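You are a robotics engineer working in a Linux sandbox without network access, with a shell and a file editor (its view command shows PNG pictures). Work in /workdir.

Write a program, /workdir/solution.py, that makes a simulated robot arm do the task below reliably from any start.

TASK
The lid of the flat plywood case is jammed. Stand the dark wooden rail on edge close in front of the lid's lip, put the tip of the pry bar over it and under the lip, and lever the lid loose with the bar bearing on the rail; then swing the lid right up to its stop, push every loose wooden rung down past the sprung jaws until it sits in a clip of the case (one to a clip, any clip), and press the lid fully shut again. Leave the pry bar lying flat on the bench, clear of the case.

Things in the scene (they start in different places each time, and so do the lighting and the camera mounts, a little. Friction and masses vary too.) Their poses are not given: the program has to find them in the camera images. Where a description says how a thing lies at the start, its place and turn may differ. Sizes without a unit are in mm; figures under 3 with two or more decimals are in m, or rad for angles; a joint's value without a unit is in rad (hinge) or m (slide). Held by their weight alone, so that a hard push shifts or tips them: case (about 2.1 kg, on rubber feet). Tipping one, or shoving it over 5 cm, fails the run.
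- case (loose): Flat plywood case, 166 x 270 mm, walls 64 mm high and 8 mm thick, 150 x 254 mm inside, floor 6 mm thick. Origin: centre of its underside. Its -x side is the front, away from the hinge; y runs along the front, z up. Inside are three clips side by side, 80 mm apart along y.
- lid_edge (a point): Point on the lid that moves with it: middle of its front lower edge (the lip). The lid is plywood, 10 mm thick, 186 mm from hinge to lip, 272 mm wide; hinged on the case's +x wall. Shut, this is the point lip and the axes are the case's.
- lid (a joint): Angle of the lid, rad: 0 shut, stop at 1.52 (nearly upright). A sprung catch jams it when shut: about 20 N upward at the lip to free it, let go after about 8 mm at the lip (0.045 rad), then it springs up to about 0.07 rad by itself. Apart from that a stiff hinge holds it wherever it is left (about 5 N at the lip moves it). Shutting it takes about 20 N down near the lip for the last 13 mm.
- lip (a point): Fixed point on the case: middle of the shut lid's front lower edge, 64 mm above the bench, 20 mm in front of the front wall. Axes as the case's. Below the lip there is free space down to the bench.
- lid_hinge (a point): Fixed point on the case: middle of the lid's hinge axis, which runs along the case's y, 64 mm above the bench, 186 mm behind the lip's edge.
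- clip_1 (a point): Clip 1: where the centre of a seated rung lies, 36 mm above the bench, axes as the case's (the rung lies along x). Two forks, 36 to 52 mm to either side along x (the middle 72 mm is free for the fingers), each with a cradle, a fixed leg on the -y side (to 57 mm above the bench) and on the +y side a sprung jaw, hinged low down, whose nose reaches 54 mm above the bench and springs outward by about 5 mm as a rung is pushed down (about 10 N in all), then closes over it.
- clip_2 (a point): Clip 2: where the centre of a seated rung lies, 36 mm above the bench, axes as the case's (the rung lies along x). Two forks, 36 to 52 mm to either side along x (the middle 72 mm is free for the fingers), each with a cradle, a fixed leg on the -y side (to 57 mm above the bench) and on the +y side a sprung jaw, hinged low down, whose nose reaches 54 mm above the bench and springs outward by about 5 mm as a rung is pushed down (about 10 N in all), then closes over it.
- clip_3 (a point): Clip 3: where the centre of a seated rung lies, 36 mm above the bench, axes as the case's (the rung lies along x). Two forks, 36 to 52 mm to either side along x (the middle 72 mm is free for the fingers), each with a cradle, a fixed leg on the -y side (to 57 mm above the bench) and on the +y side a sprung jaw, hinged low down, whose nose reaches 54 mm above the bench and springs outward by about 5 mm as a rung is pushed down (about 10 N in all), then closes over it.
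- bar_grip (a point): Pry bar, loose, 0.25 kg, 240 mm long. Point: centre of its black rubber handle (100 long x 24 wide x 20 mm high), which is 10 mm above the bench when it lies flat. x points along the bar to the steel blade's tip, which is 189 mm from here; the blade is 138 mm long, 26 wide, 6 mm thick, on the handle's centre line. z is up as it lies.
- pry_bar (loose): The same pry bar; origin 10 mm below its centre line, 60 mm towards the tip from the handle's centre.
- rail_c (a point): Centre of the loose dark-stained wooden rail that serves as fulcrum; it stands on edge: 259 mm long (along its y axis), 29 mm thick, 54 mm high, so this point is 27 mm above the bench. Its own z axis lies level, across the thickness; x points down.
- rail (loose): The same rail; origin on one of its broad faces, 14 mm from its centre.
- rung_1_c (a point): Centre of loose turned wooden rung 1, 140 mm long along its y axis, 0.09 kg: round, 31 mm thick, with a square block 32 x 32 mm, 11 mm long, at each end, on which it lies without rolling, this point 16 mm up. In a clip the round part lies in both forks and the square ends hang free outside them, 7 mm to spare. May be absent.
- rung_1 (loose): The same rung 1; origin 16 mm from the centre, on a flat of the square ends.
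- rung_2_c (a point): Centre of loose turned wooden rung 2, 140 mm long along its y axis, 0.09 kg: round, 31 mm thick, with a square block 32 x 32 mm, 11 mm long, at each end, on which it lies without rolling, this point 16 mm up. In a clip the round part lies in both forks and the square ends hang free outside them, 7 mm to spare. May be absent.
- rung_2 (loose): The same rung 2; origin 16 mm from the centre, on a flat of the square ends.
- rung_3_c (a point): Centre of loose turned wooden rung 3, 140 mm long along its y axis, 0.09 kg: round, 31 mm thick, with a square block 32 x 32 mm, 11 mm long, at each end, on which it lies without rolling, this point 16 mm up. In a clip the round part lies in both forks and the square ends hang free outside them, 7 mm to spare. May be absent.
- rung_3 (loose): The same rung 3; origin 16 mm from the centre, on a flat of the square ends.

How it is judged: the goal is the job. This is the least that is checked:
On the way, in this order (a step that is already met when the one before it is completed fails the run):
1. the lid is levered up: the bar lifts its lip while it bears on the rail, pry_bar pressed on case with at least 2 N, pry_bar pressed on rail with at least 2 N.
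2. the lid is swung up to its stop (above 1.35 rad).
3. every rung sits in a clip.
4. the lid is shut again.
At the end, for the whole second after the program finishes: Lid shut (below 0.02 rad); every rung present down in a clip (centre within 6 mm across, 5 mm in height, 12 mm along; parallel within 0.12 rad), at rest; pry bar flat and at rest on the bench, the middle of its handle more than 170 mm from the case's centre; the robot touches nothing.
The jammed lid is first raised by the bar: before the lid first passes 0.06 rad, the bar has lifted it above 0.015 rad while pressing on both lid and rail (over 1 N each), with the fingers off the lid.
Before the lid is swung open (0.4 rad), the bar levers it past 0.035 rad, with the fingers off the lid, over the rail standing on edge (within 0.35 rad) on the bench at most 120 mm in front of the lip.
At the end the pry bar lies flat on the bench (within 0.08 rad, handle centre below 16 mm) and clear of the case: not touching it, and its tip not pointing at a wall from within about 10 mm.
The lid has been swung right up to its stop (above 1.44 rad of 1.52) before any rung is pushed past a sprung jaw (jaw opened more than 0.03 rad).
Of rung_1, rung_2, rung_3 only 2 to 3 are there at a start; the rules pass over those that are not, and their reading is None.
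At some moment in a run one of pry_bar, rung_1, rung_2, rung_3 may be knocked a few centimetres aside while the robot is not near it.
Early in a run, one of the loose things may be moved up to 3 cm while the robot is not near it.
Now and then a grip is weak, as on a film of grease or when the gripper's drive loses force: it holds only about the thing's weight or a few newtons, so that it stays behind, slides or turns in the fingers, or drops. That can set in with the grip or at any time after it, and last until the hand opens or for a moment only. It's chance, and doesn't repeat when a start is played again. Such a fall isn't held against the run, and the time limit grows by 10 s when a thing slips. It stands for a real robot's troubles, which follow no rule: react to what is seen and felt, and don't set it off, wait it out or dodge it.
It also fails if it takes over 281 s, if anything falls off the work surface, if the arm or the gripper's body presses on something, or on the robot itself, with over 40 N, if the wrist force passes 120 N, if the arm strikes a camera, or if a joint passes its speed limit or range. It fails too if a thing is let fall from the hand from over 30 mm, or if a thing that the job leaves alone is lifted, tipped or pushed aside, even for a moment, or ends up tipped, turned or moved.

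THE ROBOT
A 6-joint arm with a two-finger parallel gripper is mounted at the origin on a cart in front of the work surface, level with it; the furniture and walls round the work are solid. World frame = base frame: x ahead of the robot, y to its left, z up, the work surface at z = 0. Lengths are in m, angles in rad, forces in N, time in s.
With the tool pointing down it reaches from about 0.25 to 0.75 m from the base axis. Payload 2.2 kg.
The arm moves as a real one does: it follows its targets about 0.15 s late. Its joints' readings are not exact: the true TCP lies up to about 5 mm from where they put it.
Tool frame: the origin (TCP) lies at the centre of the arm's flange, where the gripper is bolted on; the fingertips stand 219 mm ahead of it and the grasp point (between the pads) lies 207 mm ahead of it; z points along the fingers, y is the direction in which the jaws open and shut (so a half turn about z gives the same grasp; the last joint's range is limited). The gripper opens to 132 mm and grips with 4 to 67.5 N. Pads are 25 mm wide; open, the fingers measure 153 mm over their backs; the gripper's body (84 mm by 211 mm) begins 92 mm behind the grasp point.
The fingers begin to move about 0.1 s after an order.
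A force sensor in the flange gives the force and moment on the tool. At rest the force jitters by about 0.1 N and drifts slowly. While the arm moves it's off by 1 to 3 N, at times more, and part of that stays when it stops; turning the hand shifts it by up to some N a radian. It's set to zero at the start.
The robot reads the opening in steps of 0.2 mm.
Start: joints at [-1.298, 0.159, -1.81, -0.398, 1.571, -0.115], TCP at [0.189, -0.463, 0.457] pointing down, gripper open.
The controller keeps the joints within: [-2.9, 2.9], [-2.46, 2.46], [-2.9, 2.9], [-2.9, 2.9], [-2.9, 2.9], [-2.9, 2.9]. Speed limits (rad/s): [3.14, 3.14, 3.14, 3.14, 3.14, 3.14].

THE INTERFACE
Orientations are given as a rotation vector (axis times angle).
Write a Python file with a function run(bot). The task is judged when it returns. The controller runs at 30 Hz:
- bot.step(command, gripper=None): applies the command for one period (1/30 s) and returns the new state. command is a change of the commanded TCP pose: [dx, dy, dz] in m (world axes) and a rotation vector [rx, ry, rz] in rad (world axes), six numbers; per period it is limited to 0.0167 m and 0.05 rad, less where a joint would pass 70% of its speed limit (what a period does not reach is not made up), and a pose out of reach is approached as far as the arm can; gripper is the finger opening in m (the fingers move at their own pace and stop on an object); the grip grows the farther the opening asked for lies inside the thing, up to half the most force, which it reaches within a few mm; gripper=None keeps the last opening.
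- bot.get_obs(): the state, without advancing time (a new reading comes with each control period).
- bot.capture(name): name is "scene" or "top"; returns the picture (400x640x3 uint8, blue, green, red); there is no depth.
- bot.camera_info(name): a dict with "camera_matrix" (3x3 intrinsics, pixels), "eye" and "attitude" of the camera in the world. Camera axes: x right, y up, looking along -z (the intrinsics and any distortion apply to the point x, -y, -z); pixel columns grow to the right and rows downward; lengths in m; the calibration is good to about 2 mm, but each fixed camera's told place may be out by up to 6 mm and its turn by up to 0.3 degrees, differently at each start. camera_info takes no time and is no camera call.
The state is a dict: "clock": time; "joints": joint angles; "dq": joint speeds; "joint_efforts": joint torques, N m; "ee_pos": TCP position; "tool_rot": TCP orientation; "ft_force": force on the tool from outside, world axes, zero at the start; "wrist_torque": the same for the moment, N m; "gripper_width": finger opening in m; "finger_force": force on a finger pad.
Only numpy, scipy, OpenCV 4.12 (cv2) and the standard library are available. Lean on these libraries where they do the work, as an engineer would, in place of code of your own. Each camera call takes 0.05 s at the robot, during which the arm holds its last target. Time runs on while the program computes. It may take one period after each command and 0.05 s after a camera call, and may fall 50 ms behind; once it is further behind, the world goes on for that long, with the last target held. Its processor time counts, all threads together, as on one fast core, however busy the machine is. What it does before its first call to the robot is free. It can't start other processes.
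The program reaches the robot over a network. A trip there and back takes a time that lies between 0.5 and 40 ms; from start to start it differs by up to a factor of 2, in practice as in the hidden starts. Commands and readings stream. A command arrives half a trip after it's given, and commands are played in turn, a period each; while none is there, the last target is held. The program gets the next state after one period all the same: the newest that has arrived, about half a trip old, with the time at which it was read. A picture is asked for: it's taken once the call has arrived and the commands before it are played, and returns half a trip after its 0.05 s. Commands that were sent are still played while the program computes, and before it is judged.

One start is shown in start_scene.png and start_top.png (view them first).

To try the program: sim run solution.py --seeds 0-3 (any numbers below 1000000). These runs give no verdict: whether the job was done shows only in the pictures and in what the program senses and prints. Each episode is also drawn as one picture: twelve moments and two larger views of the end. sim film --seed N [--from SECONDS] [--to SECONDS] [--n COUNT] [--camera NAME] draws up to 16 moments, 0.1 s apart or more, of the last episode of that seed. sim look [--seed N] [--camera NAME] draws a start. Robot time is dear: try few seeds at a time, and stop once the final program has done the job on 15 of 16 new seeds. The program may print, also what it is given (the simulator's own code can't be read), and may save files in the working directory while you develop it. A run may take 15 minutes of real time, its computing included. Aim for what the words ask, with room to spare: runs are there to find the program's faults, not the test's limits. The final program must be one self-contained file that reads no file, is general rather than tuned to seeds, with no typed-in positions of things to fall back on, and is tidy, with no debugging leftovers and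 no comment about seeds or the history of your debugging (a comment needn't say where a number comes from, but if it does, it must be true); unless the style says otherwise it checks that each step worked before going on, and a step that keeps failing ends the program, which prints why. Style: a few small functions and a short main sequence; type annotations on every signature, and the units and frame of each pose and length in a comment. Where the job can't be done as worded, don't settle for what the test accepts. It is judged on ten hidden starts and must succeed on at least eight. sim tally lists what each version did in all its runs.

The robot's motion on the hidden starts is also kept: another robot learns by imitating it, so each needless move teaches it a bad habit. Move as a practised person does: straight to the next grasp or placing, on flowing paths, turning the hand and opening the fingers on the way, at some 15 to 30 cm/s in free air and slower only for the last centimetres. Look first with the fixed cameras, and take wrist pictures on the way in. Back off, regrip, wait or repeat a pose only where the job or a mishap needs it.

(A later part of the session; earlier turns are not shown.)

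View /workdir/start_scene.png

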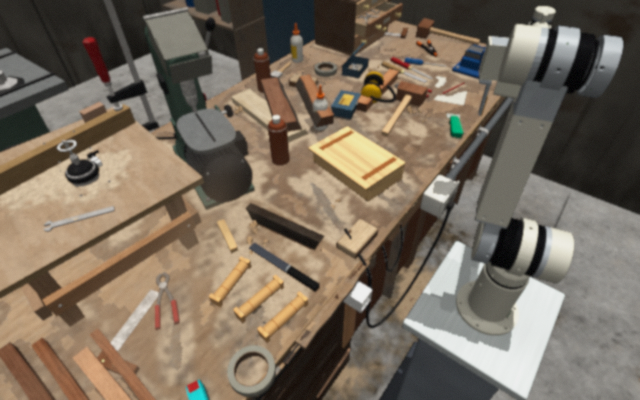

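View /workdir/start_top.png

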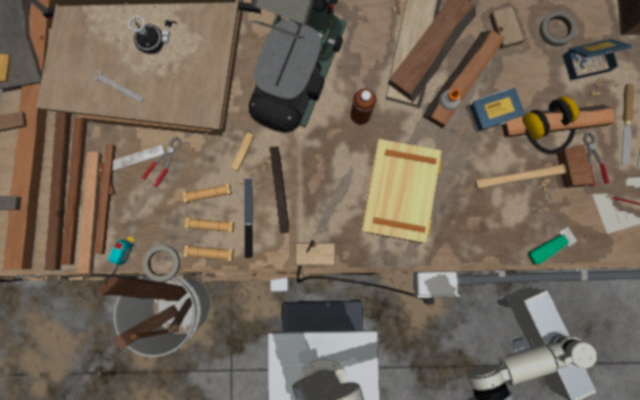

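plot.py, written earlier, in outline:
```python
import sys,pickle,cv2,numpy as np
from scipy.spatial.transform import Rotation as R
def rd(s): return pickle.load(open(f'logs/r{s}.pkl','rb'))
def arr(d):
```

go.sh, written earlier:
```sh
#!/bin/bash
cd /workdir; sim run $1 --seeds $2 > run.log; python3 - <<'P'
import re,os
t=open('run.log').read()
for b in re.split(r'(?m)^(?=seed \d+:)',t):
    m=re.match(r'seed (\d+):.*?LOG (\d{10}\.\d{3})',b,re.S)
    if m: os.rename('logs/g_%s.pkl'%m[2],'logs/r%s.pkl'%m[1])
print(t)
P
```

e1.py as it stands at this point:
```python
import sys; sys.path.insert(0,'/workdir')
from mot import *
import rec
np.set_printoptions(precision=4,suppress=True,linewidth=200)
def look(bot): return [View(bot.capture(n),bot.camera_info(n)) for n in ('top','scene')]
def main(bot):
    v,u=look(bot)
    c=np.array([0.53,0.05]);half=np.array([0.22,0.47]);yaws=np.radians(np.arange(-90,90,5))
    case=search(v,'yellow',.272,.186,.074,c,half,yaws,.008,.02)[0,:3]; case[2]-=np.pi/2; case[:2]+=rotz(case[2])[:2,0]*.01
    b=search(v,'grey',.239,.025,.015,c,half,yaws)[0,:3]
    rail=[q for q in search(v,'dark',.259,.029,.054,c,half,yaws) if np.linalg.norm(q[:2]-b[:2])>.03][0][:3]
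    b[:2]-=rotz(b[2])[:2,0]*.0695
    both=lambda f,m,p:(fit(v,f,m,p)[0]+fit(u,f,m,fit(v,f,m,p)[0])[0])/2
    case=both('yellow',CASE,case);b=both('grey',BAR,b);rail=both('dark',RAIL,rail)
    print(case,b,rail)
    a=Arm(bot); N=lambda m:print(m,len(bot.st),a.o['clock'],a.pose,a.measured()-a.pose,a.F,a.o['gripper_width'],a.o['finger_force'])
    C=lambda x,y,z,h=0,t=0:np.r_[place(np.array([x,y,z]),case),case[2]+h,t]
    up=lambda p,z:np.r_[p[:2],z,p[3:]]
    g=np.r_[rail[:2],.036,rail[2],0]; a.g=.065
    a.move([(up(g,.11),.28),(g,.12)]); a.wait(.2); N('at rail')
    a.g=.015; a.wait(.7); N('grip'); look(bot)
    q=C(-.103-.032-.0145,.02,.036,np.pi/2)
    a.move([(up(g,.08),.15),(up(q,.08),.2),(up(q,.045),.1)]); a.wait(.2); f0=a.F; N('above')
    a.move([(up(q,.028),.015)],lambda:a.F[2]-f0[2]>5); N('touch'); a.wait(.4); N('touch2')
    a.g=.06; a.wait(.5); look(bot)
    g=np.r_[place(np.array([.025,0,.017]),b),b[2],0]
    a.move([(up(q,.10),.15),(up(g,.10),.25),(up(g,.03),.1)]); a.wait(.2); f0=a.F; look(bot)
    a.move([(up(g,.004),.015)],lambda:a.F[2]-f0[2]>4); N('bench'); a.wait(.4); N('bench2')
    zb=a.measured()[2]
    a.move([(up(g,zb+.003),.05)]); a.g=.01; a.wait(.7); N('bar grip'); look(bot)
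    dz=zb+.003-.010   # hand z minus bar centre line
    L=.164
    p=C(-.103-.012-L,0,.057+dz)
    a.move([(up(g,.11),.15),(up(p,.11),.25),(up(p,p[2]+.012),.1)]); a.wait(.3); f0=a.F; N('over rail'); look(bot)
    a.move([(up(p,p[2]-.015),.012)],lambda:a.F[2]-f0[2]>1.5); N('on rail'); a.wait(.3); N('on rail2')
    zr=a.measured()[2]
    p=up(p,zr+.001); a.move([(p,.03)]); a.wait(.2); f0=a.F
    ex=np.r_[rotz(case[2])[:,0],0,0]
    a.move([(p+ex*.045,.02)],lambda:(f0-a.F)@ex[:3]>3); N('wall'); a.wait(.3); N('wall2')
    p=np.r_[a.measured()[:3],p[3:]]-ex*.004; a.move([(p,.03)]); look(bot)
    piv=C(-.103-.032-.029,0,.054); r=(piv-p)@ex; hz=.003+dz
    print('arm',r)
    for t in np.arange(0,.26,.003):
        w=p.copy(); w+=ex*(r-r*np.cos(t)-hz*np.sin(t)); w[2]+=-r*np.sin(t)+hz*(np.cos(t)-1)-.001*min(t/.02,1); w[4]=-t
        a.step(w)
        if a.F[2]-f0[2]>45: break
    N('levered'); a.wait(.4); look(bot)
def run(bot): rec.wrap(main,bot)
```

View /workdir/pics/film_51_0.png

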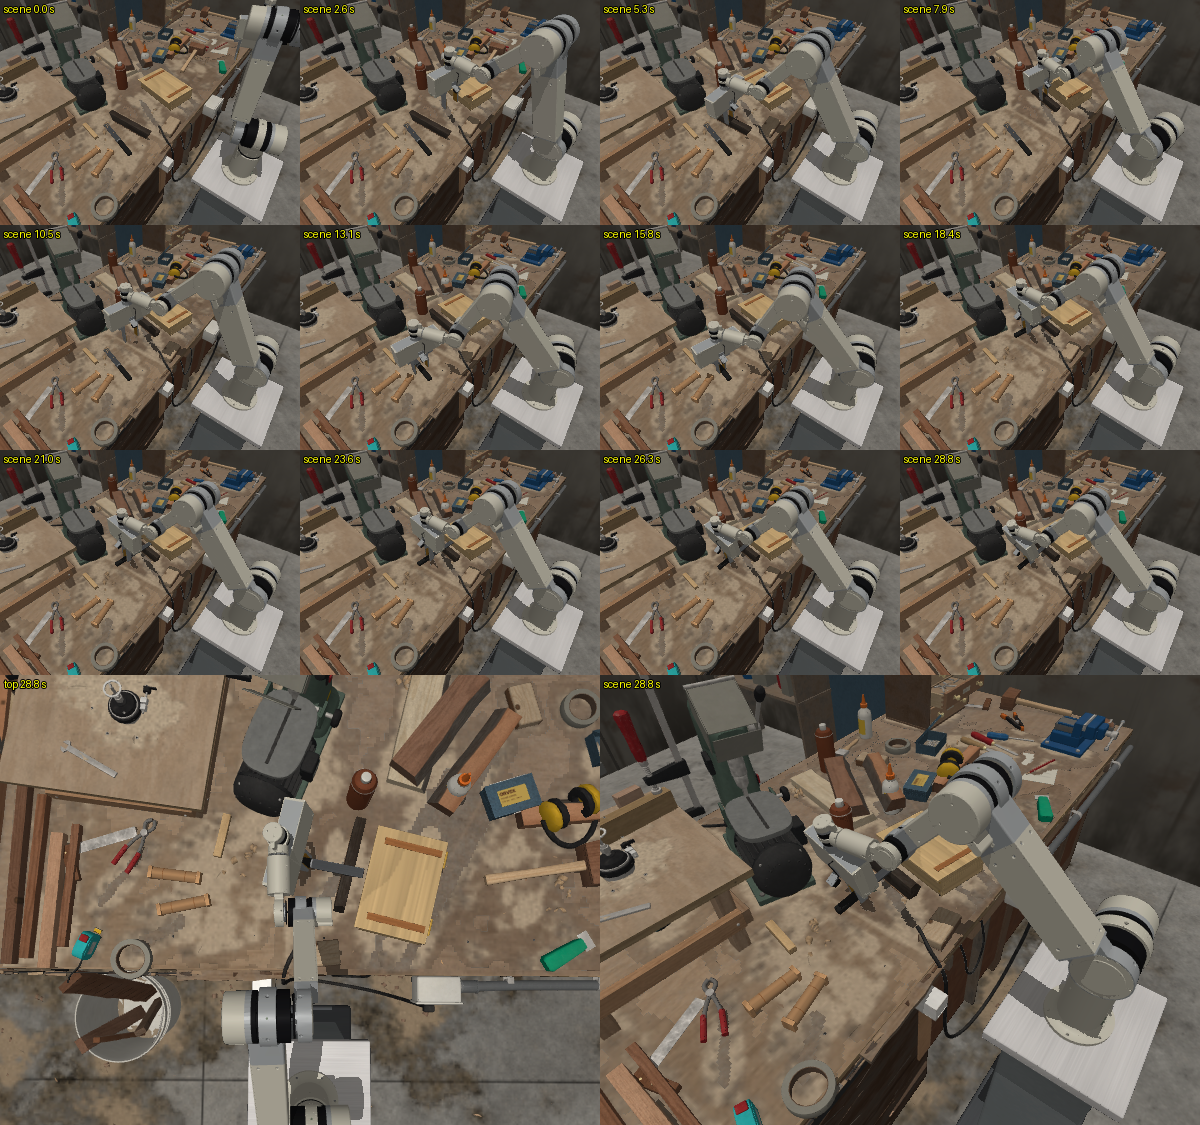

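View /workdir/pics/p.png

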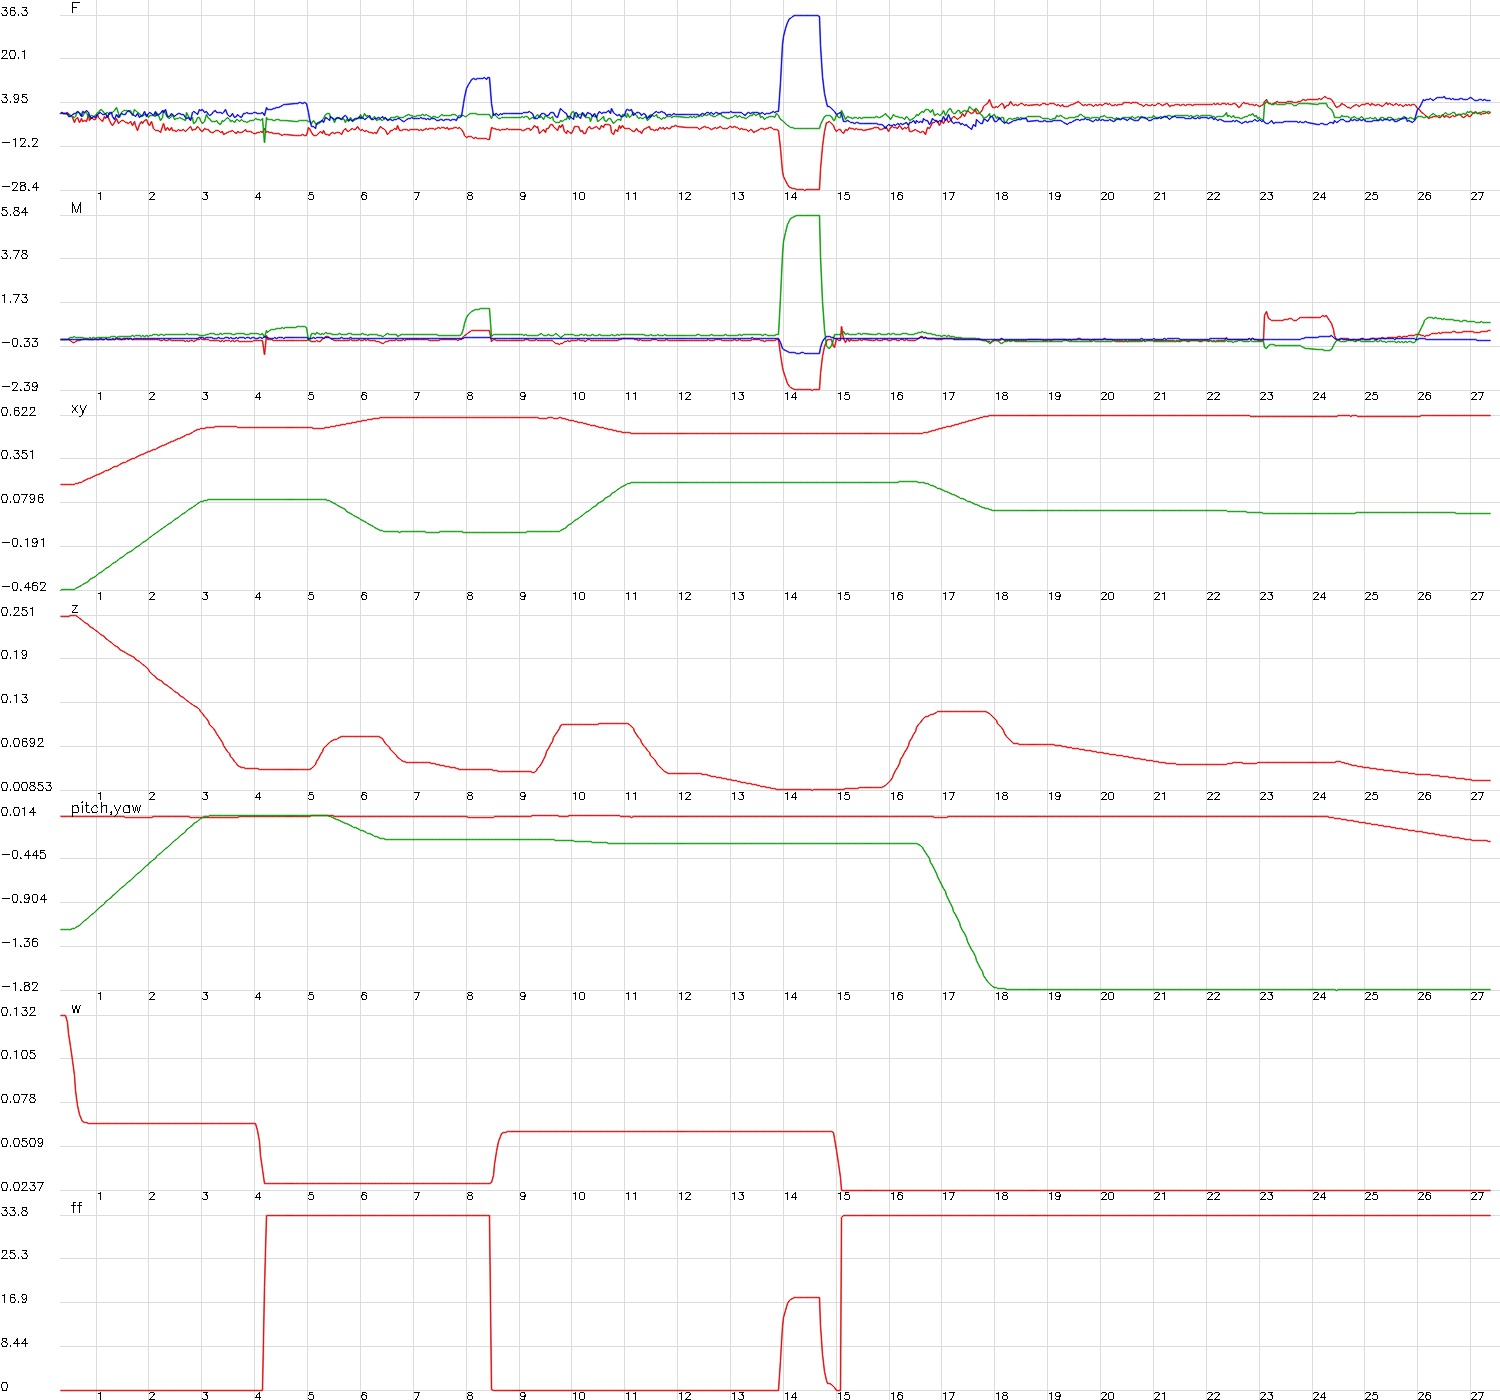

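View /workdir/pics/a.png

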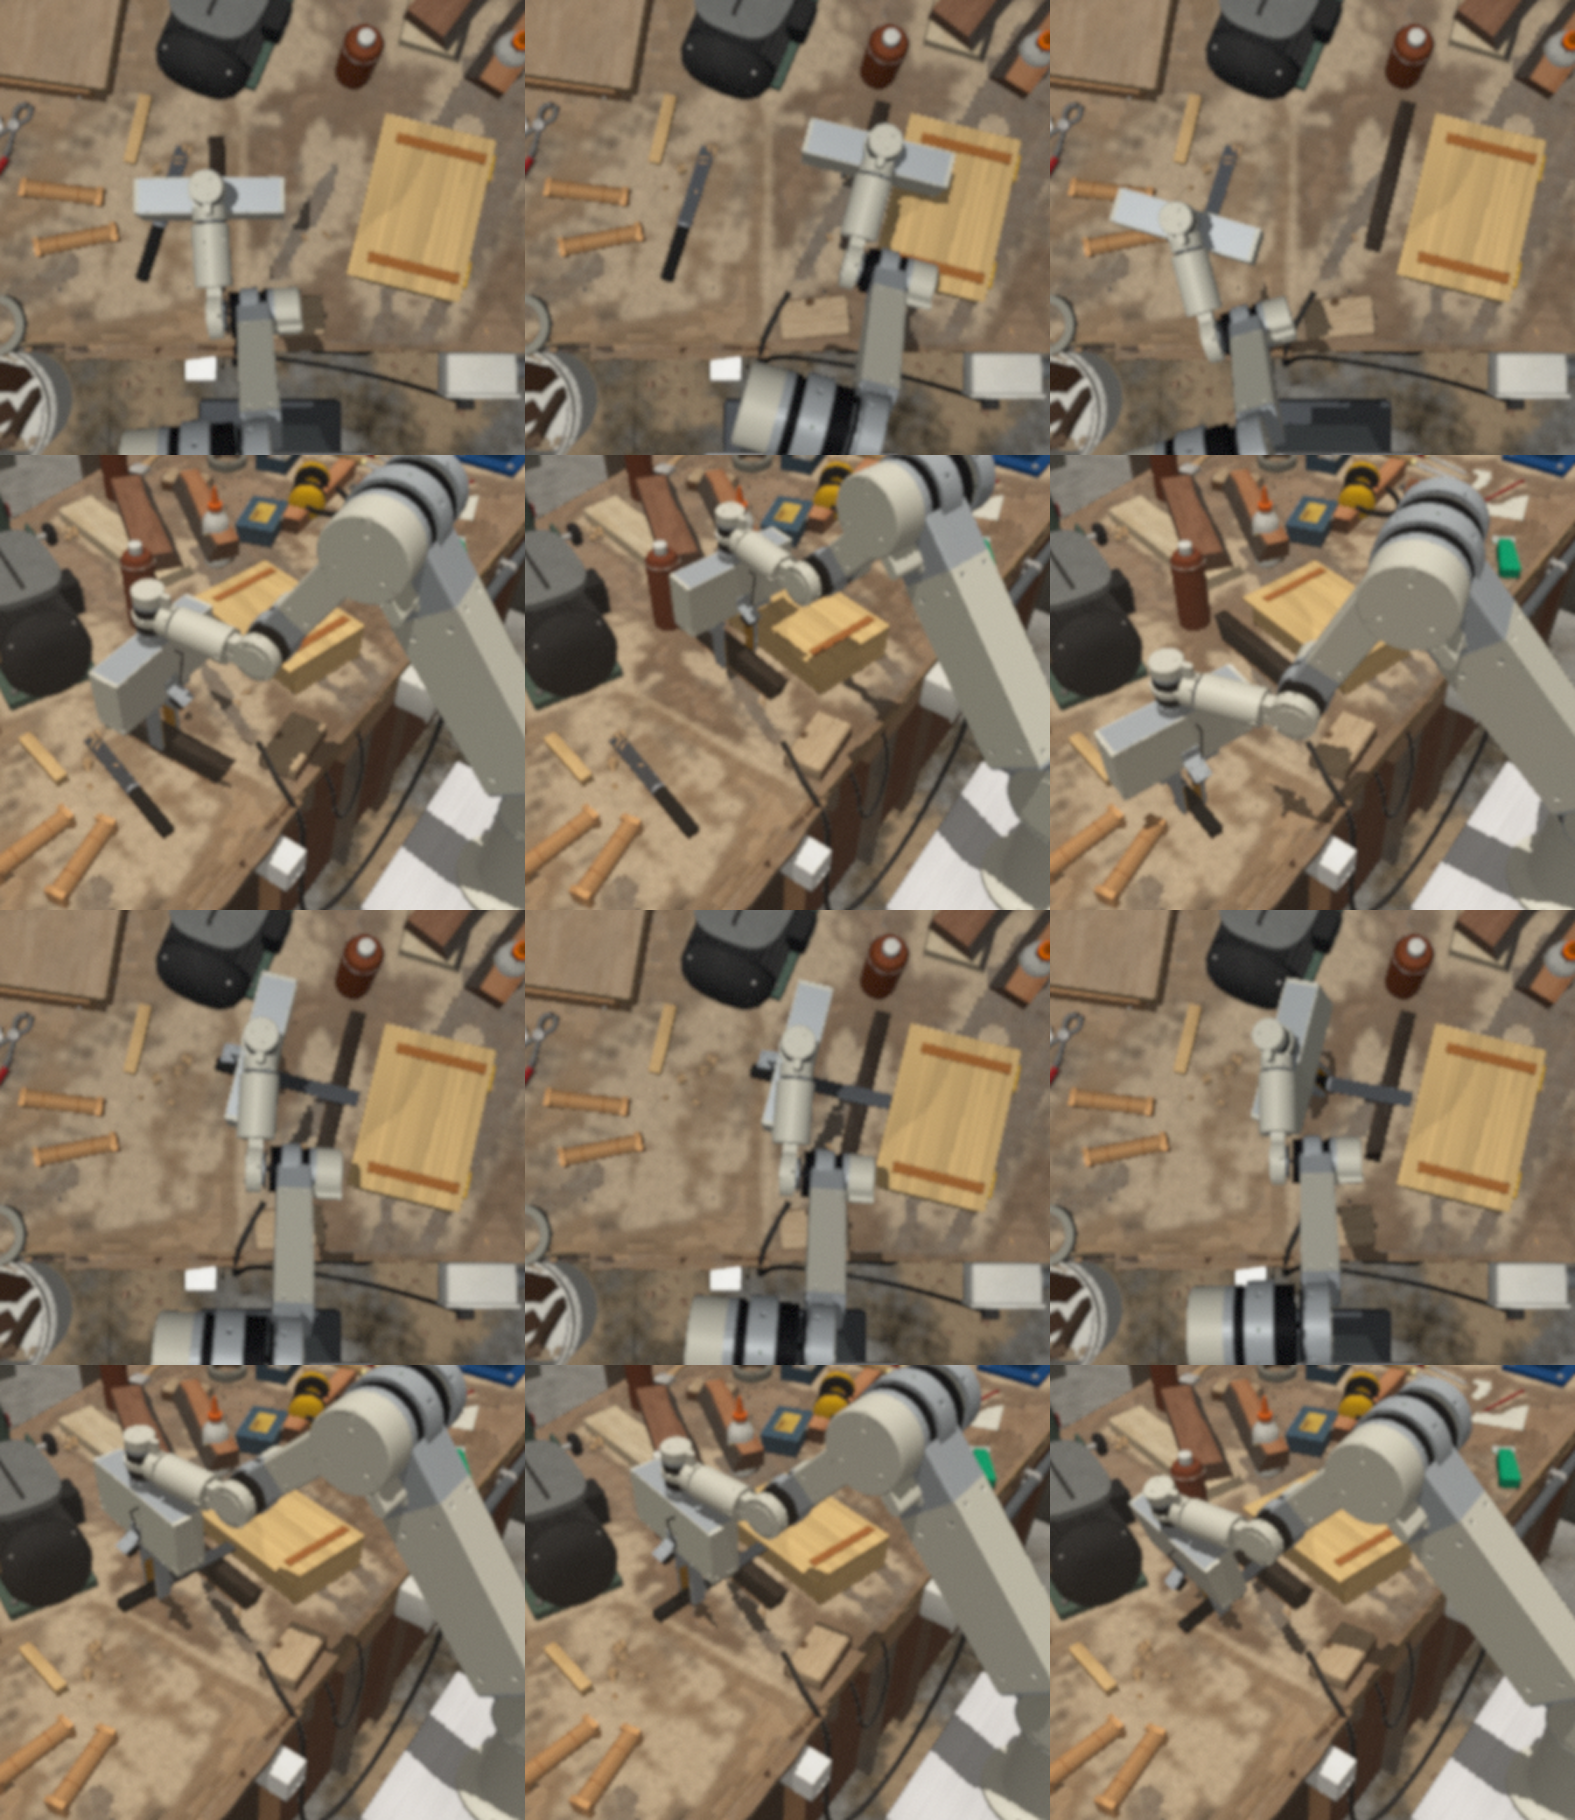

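```bash
cd /workdir; python3 - <<'E'
from plot import *
np.set_printoptions(precision=4,suppress=True,linewidth=200)
A=arr(rd(0)); t=A['clock']; m=(t>15.3)
r=R.from_rotvec(A['tool_rot']); F=r.inv().apply(A['ft_force']); M=r.inv().apply(A['wrist_torque'])
Mg=M-np.cross([0,0,.207],F)
plot(t[m],[('Ftool',F[m]),('Mtool',M[m]),('My',M[m,1].clip(-.2,.6)),('Mg',Mg[m]),('z',A['gp'][m,2].clip(0,.08)),('pitch',A['eul'][m,1])],'pics/p.png')
print(A['joints'][::60])
print(np.diff(t)[:50])
E
```

View /workdir/pics/p.png

```text
[[-1.2976  0.1595 -1.8106 -0.3971  1.5708 -0.1146]
 [-0.2794  0.1784 -2.1841 -0.7979  1.5708  0.06  ]
 [ 0.0777  0.6717 -1.926  -1.03    1.5703  0.0661]
 [-0.2558  0.6939 -1.6698 -0.793   1.5702 -0.0154]
 [-0.261   0.7749 -1.6815 -0.8949  1.5706 -0.0162]
 [ 0.0828  0.5187 -1.8938 -0.8374  1.5707  0.3606]
 [ 0.2825  0.6897 -1.9549 -1.0752  1.5695  0.5703]
 [ 0.2833  0.7348 -1.9596 -1.1271  1.5677  0.5719]
 [ 0.204   0.5015 -1.8568 -0.7992  1.5698  0.8379]
 [-0.0477  0.7099 -1.6468 -0.7856  1.5688  1.7679]
 [-0.0477  0.7563 -1.6603 -0.8452  1.5688  1.7679]
 [-0.0687  0.752  -1.6757 -0.855   1.5688  1.7472]
 [-0.0326  0.777  -1.6534 -0.8407  1.4833  1.7837]
 [ 0.03    0.8317 -1.6006 -0.7928  1.3216  1.853 ]]
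[0.0333 0.0333 0.0334 0.0333 0.0333 0.0334 0.0333 0.0333 0.0334 0.0333 0.0333 0.0334 0.0333 0.0333 0.0334 0.0333 0.0333 0.0334 0.0333 0.0333 0.0334 0.0333 0.0333 0.0334 0.0333 0.0333 0.0334 0.0333
 0.0333 0.0334 0.0333 0.0333 0.0334 0.0333 0.0333 0.0334 0.0333 0.0333 0.0334 0.0333 0.0333 0.0334 0.0333 0.0333 0.0334 0.0333 0.0333 0.0334 0.0333 0.0333]
```

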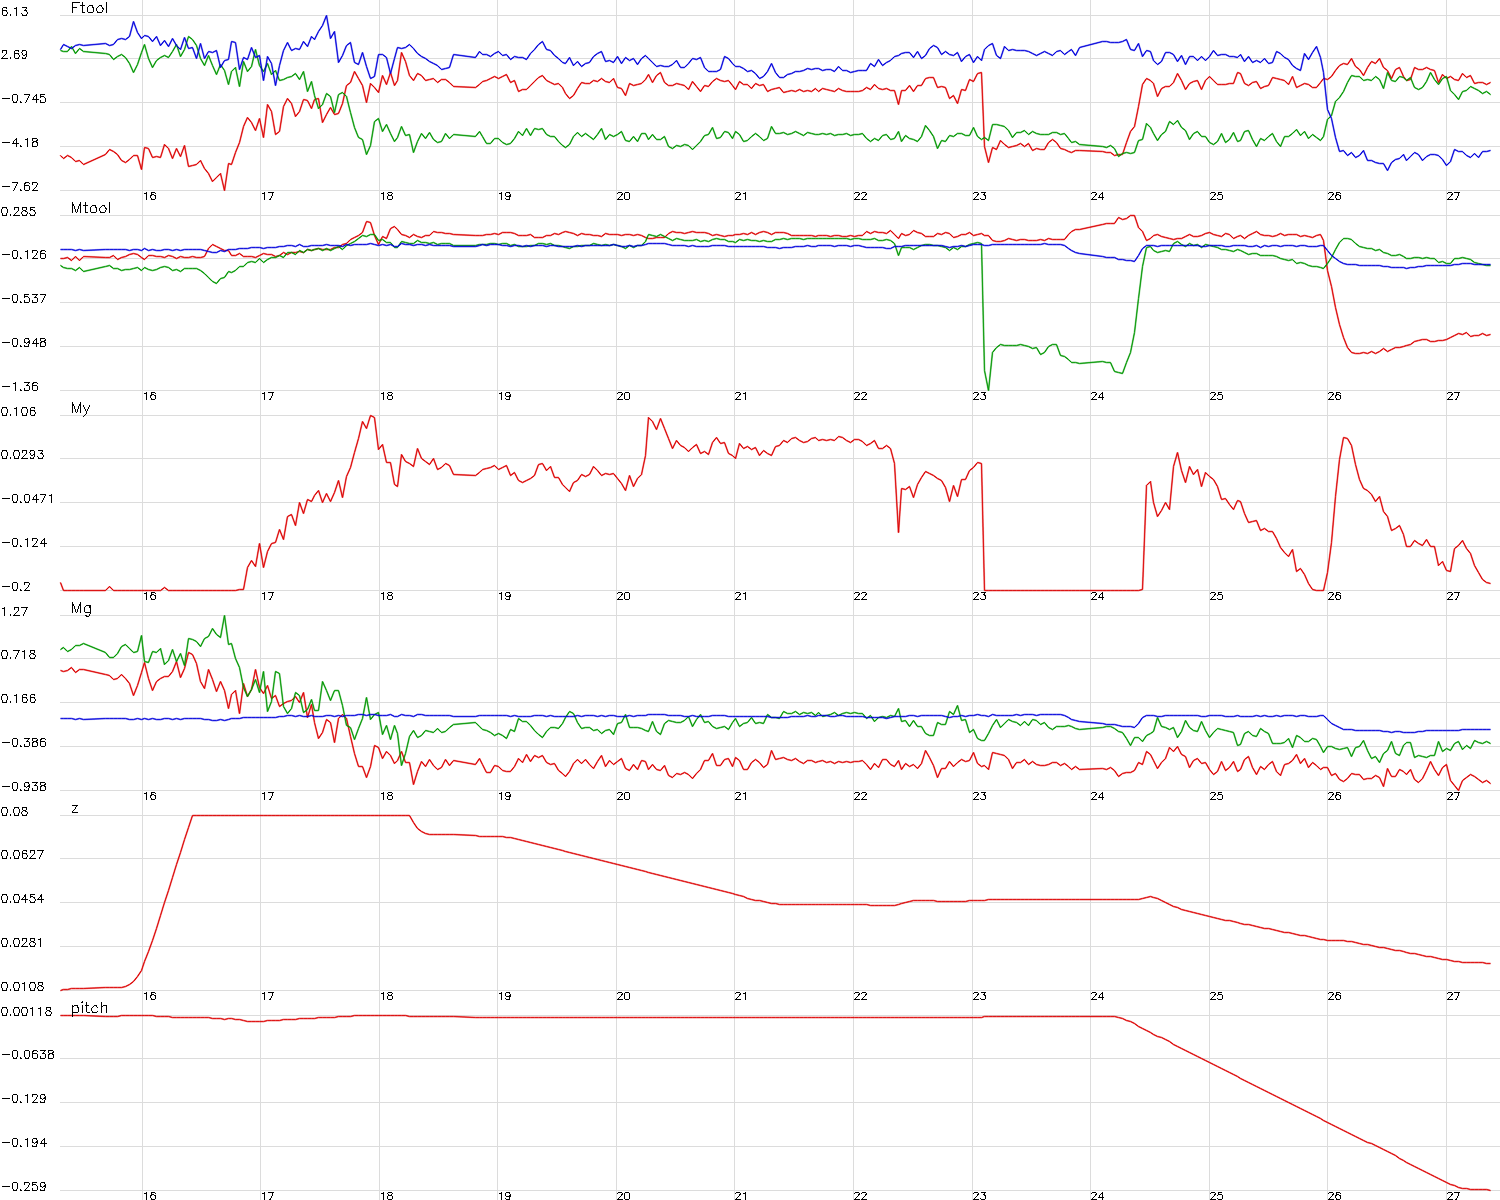

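```bash
cd /workdir; cp logs/r0.pkl logs/e1_0.pkl; python3 - <<'E'
t=open('e1.py').read()
i=t.index("    a.move([(up(p,p[2]-.015)"); j=t.index("    ex=np.r_")
t=t[:i]+"    a.move([(up(p,p[2]-.001),.03)]); a.wait(.3); N('on rail2'); p=a.pose; f0=a.F\n"+t[j:]
t=t.replace("a.F[2]-f0[2]>45","a.F[2]-f0[2]>40").replace("np.arange(0,.26,.003)","np.arange(0,.24,.003)")
open('e2.py','w').write(t)
E
./go.sh e2.py 0; cat > pt.py <<'E'
from plot import *
A=arr(rd(sys.argv[1])); t=A['clock']; m=(t>=float(sys.argv[2]))&(t<=float(sys.argv[3]))
r=R.from_rotvec(A['tool_rot']); F=r.inv().apply(A['ft_force']); M=r.inv().apply(A['wrist_torque'])
Mg=M-np.cross([0,0,.207],F)
plot(t[m],[('Ftool',F[m]),('Mtool',M[m]),('Mg',Mg[m]),('xy',(A['gp'][m,:2]-A['gp'][m,:2][0])*1000),('z',A['gp'][m,2].clip(0,.09)),('pitch',A['eul'][m,1]),('w',A['gripper_width'][m])],'pics/p.png')
E
python3 pt.py 0 18.3 40;  python3 - <<'E'
from plot import *
d=rd(0); ims=d['im'][2:]
T=[cv2.resize(i['im'][100:270,270:470],None,fx=2.5,fy=2.5,interpolation=cv2.INTER_CUBIC) for i in ims if i['name']=='top']
S=[cv2.resize(i['im'][90:260,230:430],None,fx=2.5,fy=2.5,interpolation=cv2.INTER_CUBIC) for i in ims if i['name']=='scene']
cv2.imwrite('pics/a.png',np.vstack([np.hstack(T[4:7]),np.hstack(S[4:7])]))
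E
```

View /workdir/pics/p.png

View /workdir/pics/a.png

```text
seed 0: ran (27.32 s, 0.1 s of it while the program computed)
  peaks (forces smoothed over 0.04 s; joint_speed as a share of its limit): {'wrist_N': 42.28, 'joint_speed': 0.31}
  printed:
    [ 0.551  -0.2431 -1.8156] [ 0.4822  0.2135 -0.2879] [0.5442 0.0997 0.0115]
    at rail 108 3.8417 [0.5442 0.0997 0.036  0.0115 0.    ] [ 0.0014 -0.0001  0.0024 -0.0006 -0.0048] [-6.9032 -3.1315  0.0091] 0.064988 0.0
    grip 129 4.5417 [0.5442 0.0997 0.036  0.0115 0.    ] [ 0.0007  0.      0.0012  0.0001 -0.0031] [-8.4949 -2.1501  3.3754] 0.027874 33.74122738838196
    above 197 6.9667 [ 0.6067 -0.1029  0.045  -0.2448  0.    ] [ 0.001  -0.0002  0.0015  0.0004 -0.0032] [-6.3911 -1.1149 -2.2116] 0.027874 33.741987347602844
    touch 225 7.9 [ 0.6067 -0.1029  0.0333 -0.2448  0.    ] [ 0.0008 -0.0003  0.0038  0.     -0.0035] [-6.6536 -0.292   3.8577] 0.027874 33.74089300632477
    touch2 237 8.3 [ 0.6067 -0.1029  0.0333 -0.2448  0.    ] [ 0.0023 -0.0006  0.0037  0.     -0.0094] [-9.1292 -0.3415 12.6817] 0.027874 33.74226450920105
    bench 396 13.9 [ 0.5062  0.2064  0.0053 -0.2879  0.    ] [ 0.0005 -0.0002  0.0034 -0.0001 -0.0024] [-12.6611  -1.6385  12.0608] 0.06006 5.719130918514566
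    bench2 408 14.3 [ 0.5062  0.2064  0.0053 -0.2879  0.    ] [ 0.0006 -0.0001  0.0032 -0.0009 -0.0055] [-28.0716  -5.3938  36.1134] 0.06006 17.928265656810254
    bar grip 443 15.4667 [ 0.5062  0.2064  0.0115 -0.2879  0.    ] [-0.0009 -0.0002 -0.      0.0005 -0.0002] [-6.0886 -1.4123 -3.7752] 0.023716 33.74503433704376
    over rail 532 18.5833 [ 0.6187  0.0276  0.0705 -1.8156  0.    ] [ 0.0003 -0.0003  0.0016  0.0003 -0.0015] [ 3.3872 -1.9473 -2.0346] 0.023716 33.74556362628937
    on rail2 564 19.8 [ 0.6187  0.0276  0.0575 -1.8156  0.    ] [-0.0001 -0.0004  0.0009 -0.     -0.0021] [ 3.7554 -0.7252 -1.9928] 0.023716 33.74567985534668
    wall 623 21.7667 [ 0.6099 -0.0076  0.0575 -1.8156  0.    ] [ 0.0007  0.0028  0.0009  0.     -0.0019] [ 4.7195  2.6439 -2.8145] 0.023716 33.746498823165894
    wall2 632 22.0667 [ 0.6099 -0.0076  0.0575 -1.8156  0.    ] [0.0003 0.0028 0.0012 0.0034 0.0017] [ 4.81    6.5257 -2.0064] 0.023716 33.75101566314697
    arm 0.08546401074422041
    levered 729 25.4583 [ 0.6108 -0.0022  0.0376 -1.8156 -0.237 ] [-0.     -0.0001  0.0022  0.0001  0.0127] [ 2.8259 -1.6056 -6.3009] 0.023716 33.747299909591675
    LOG 1799218257.843
seed 0 drawn, picture: /workdir/pics/film_52_0.png
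1 run
```

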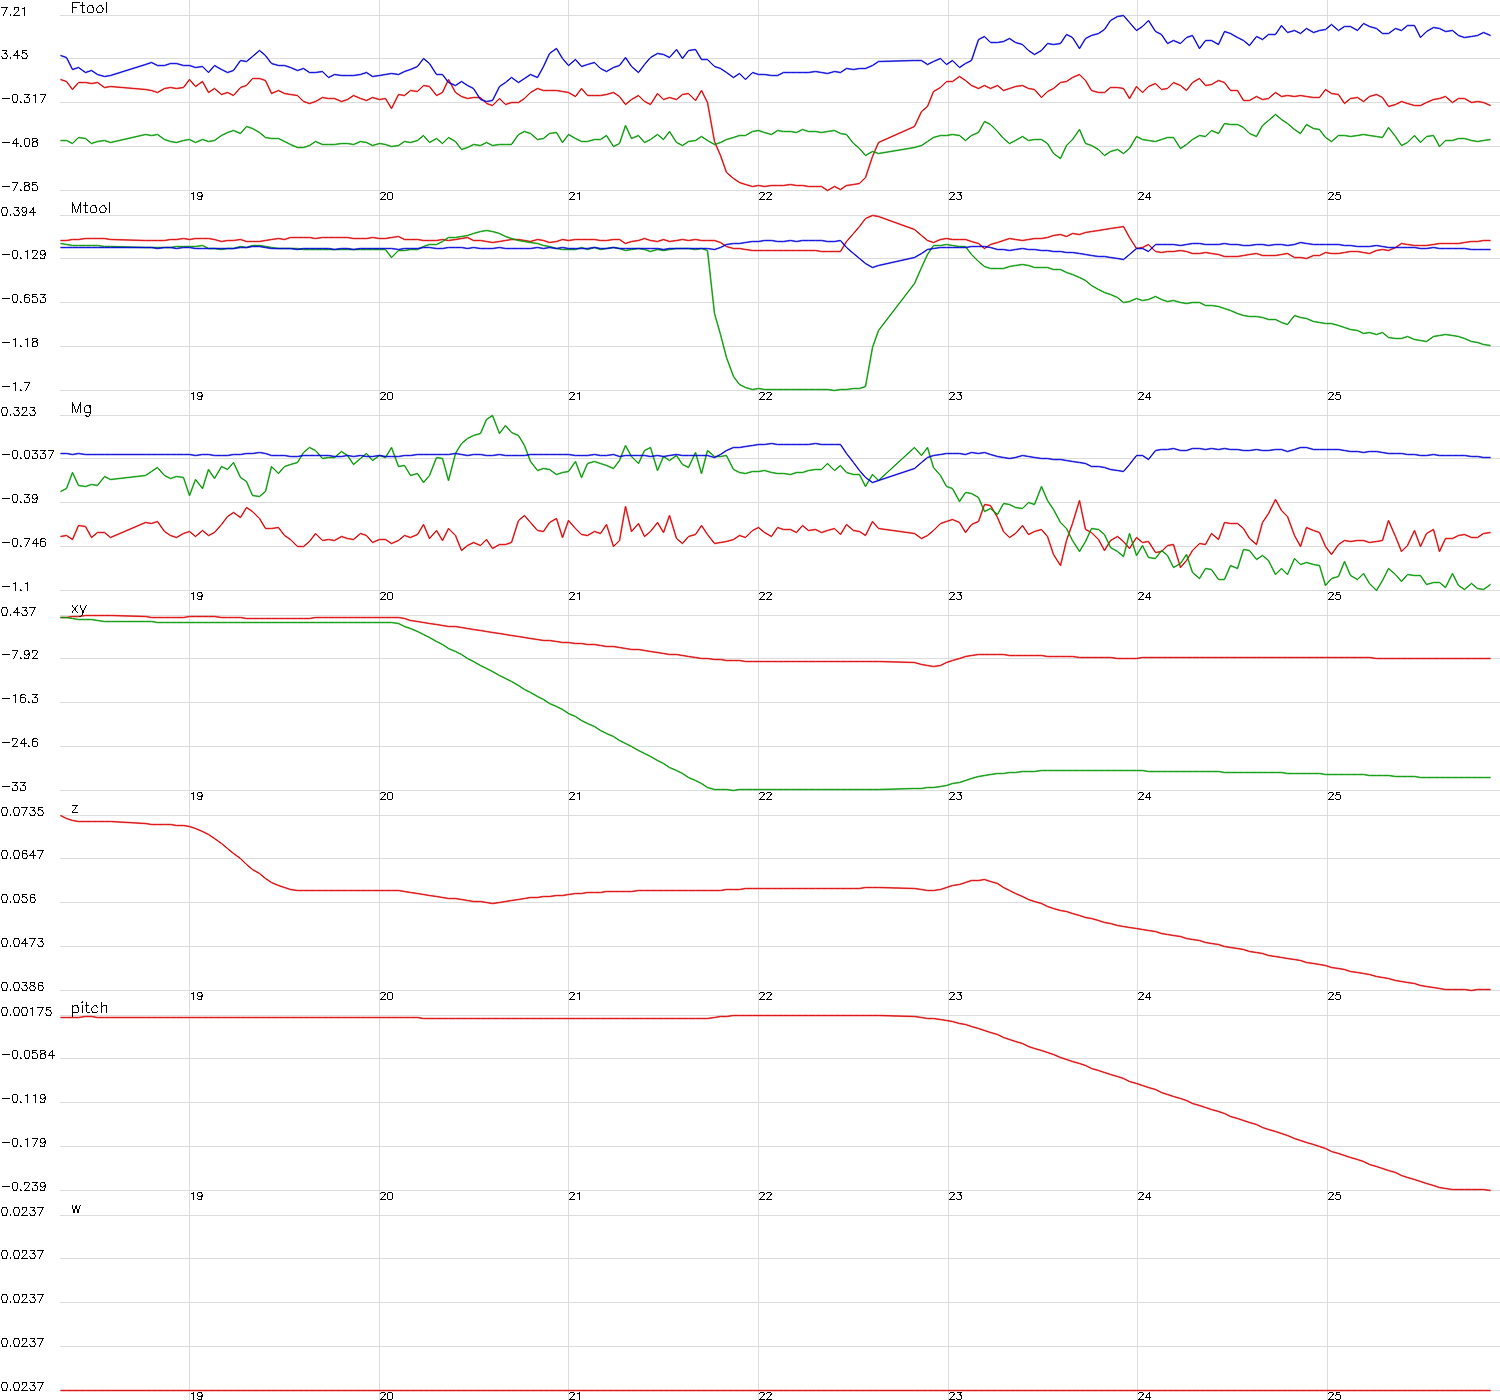

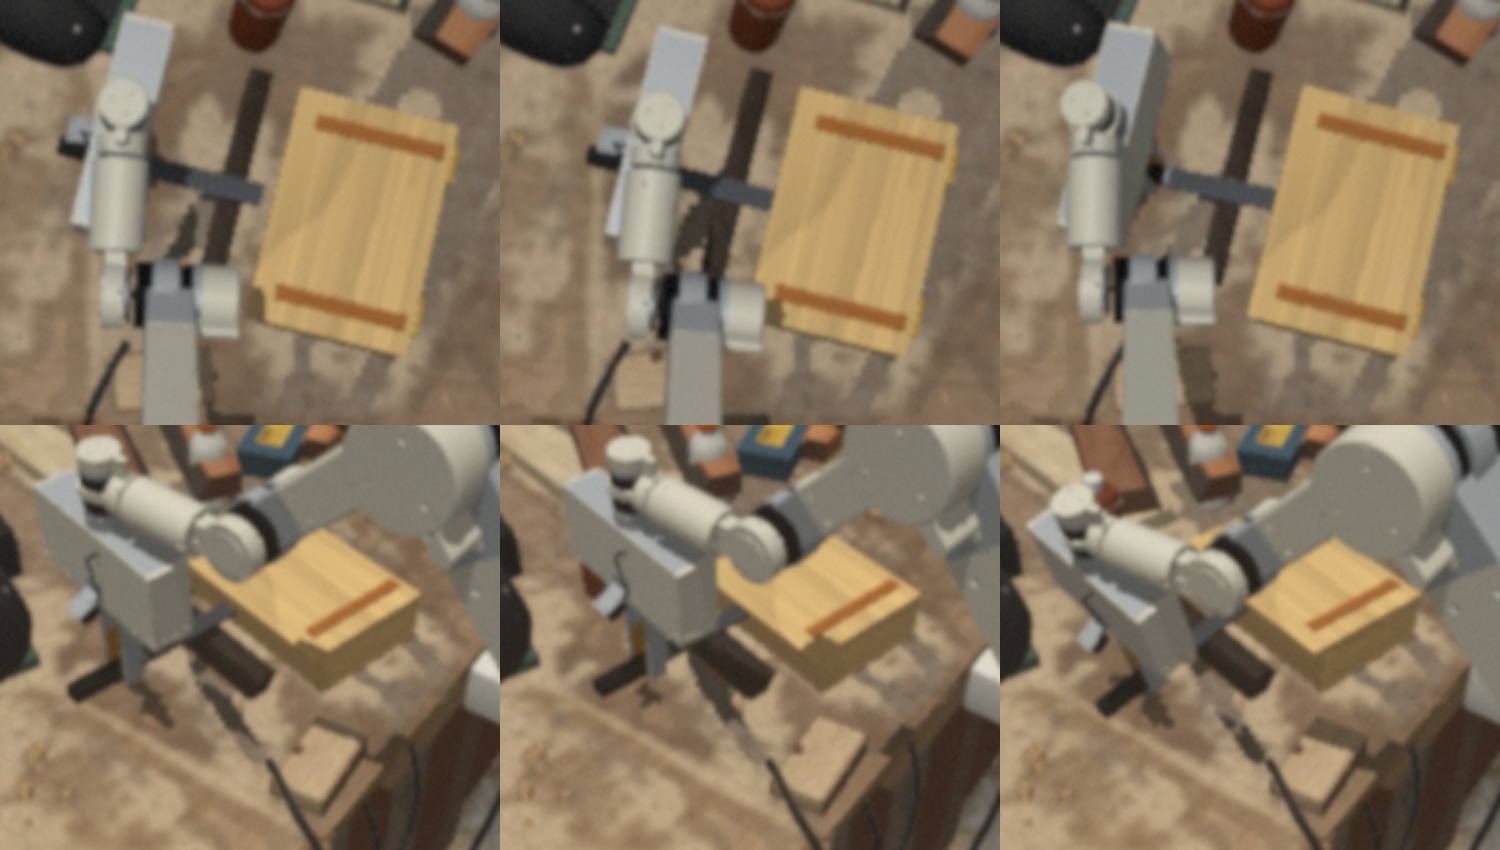

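```bash
cd /workdir; python3 - <<'E'
from plot import *
d=rd(0); ims=d['im']
S=[i['im'] for i in ims if i['name']=='scene'];T=[i['im'] for i in ims if i['name']=='top']
z=lambda im:cv2.resize(im[125:215,300:420],None,fx=6,fy=6,interpolation=cv2.INTER_CUBIC)
z2=lambda im:cv2.resize(im[130:250,340:460],None,fx=6,fy=6,interpolation=cv2.INTER_CUBIC)
df=lambda a,b:(128+2*(a.astype(int)-b)).clip(0,255).astype(np.uint8)
cv2.imwrite('pics/a.png',np.vstack([np.hstack([z(S[0]),z(S[-1])]),np.hstack([z(df(S[-1],S[0])),z(df(S[-2],S[0]))]),np.hstack([z2(df(T[-1],T[0])),z2(df(T[-2],T[0]))])]))
E
sim film --seed 0 --from 22.5 --to 27 --n 4 --camera scene
```

View /workdir/pics/a.png

```text
picture: /workdir/pics/part_0_0.png
```

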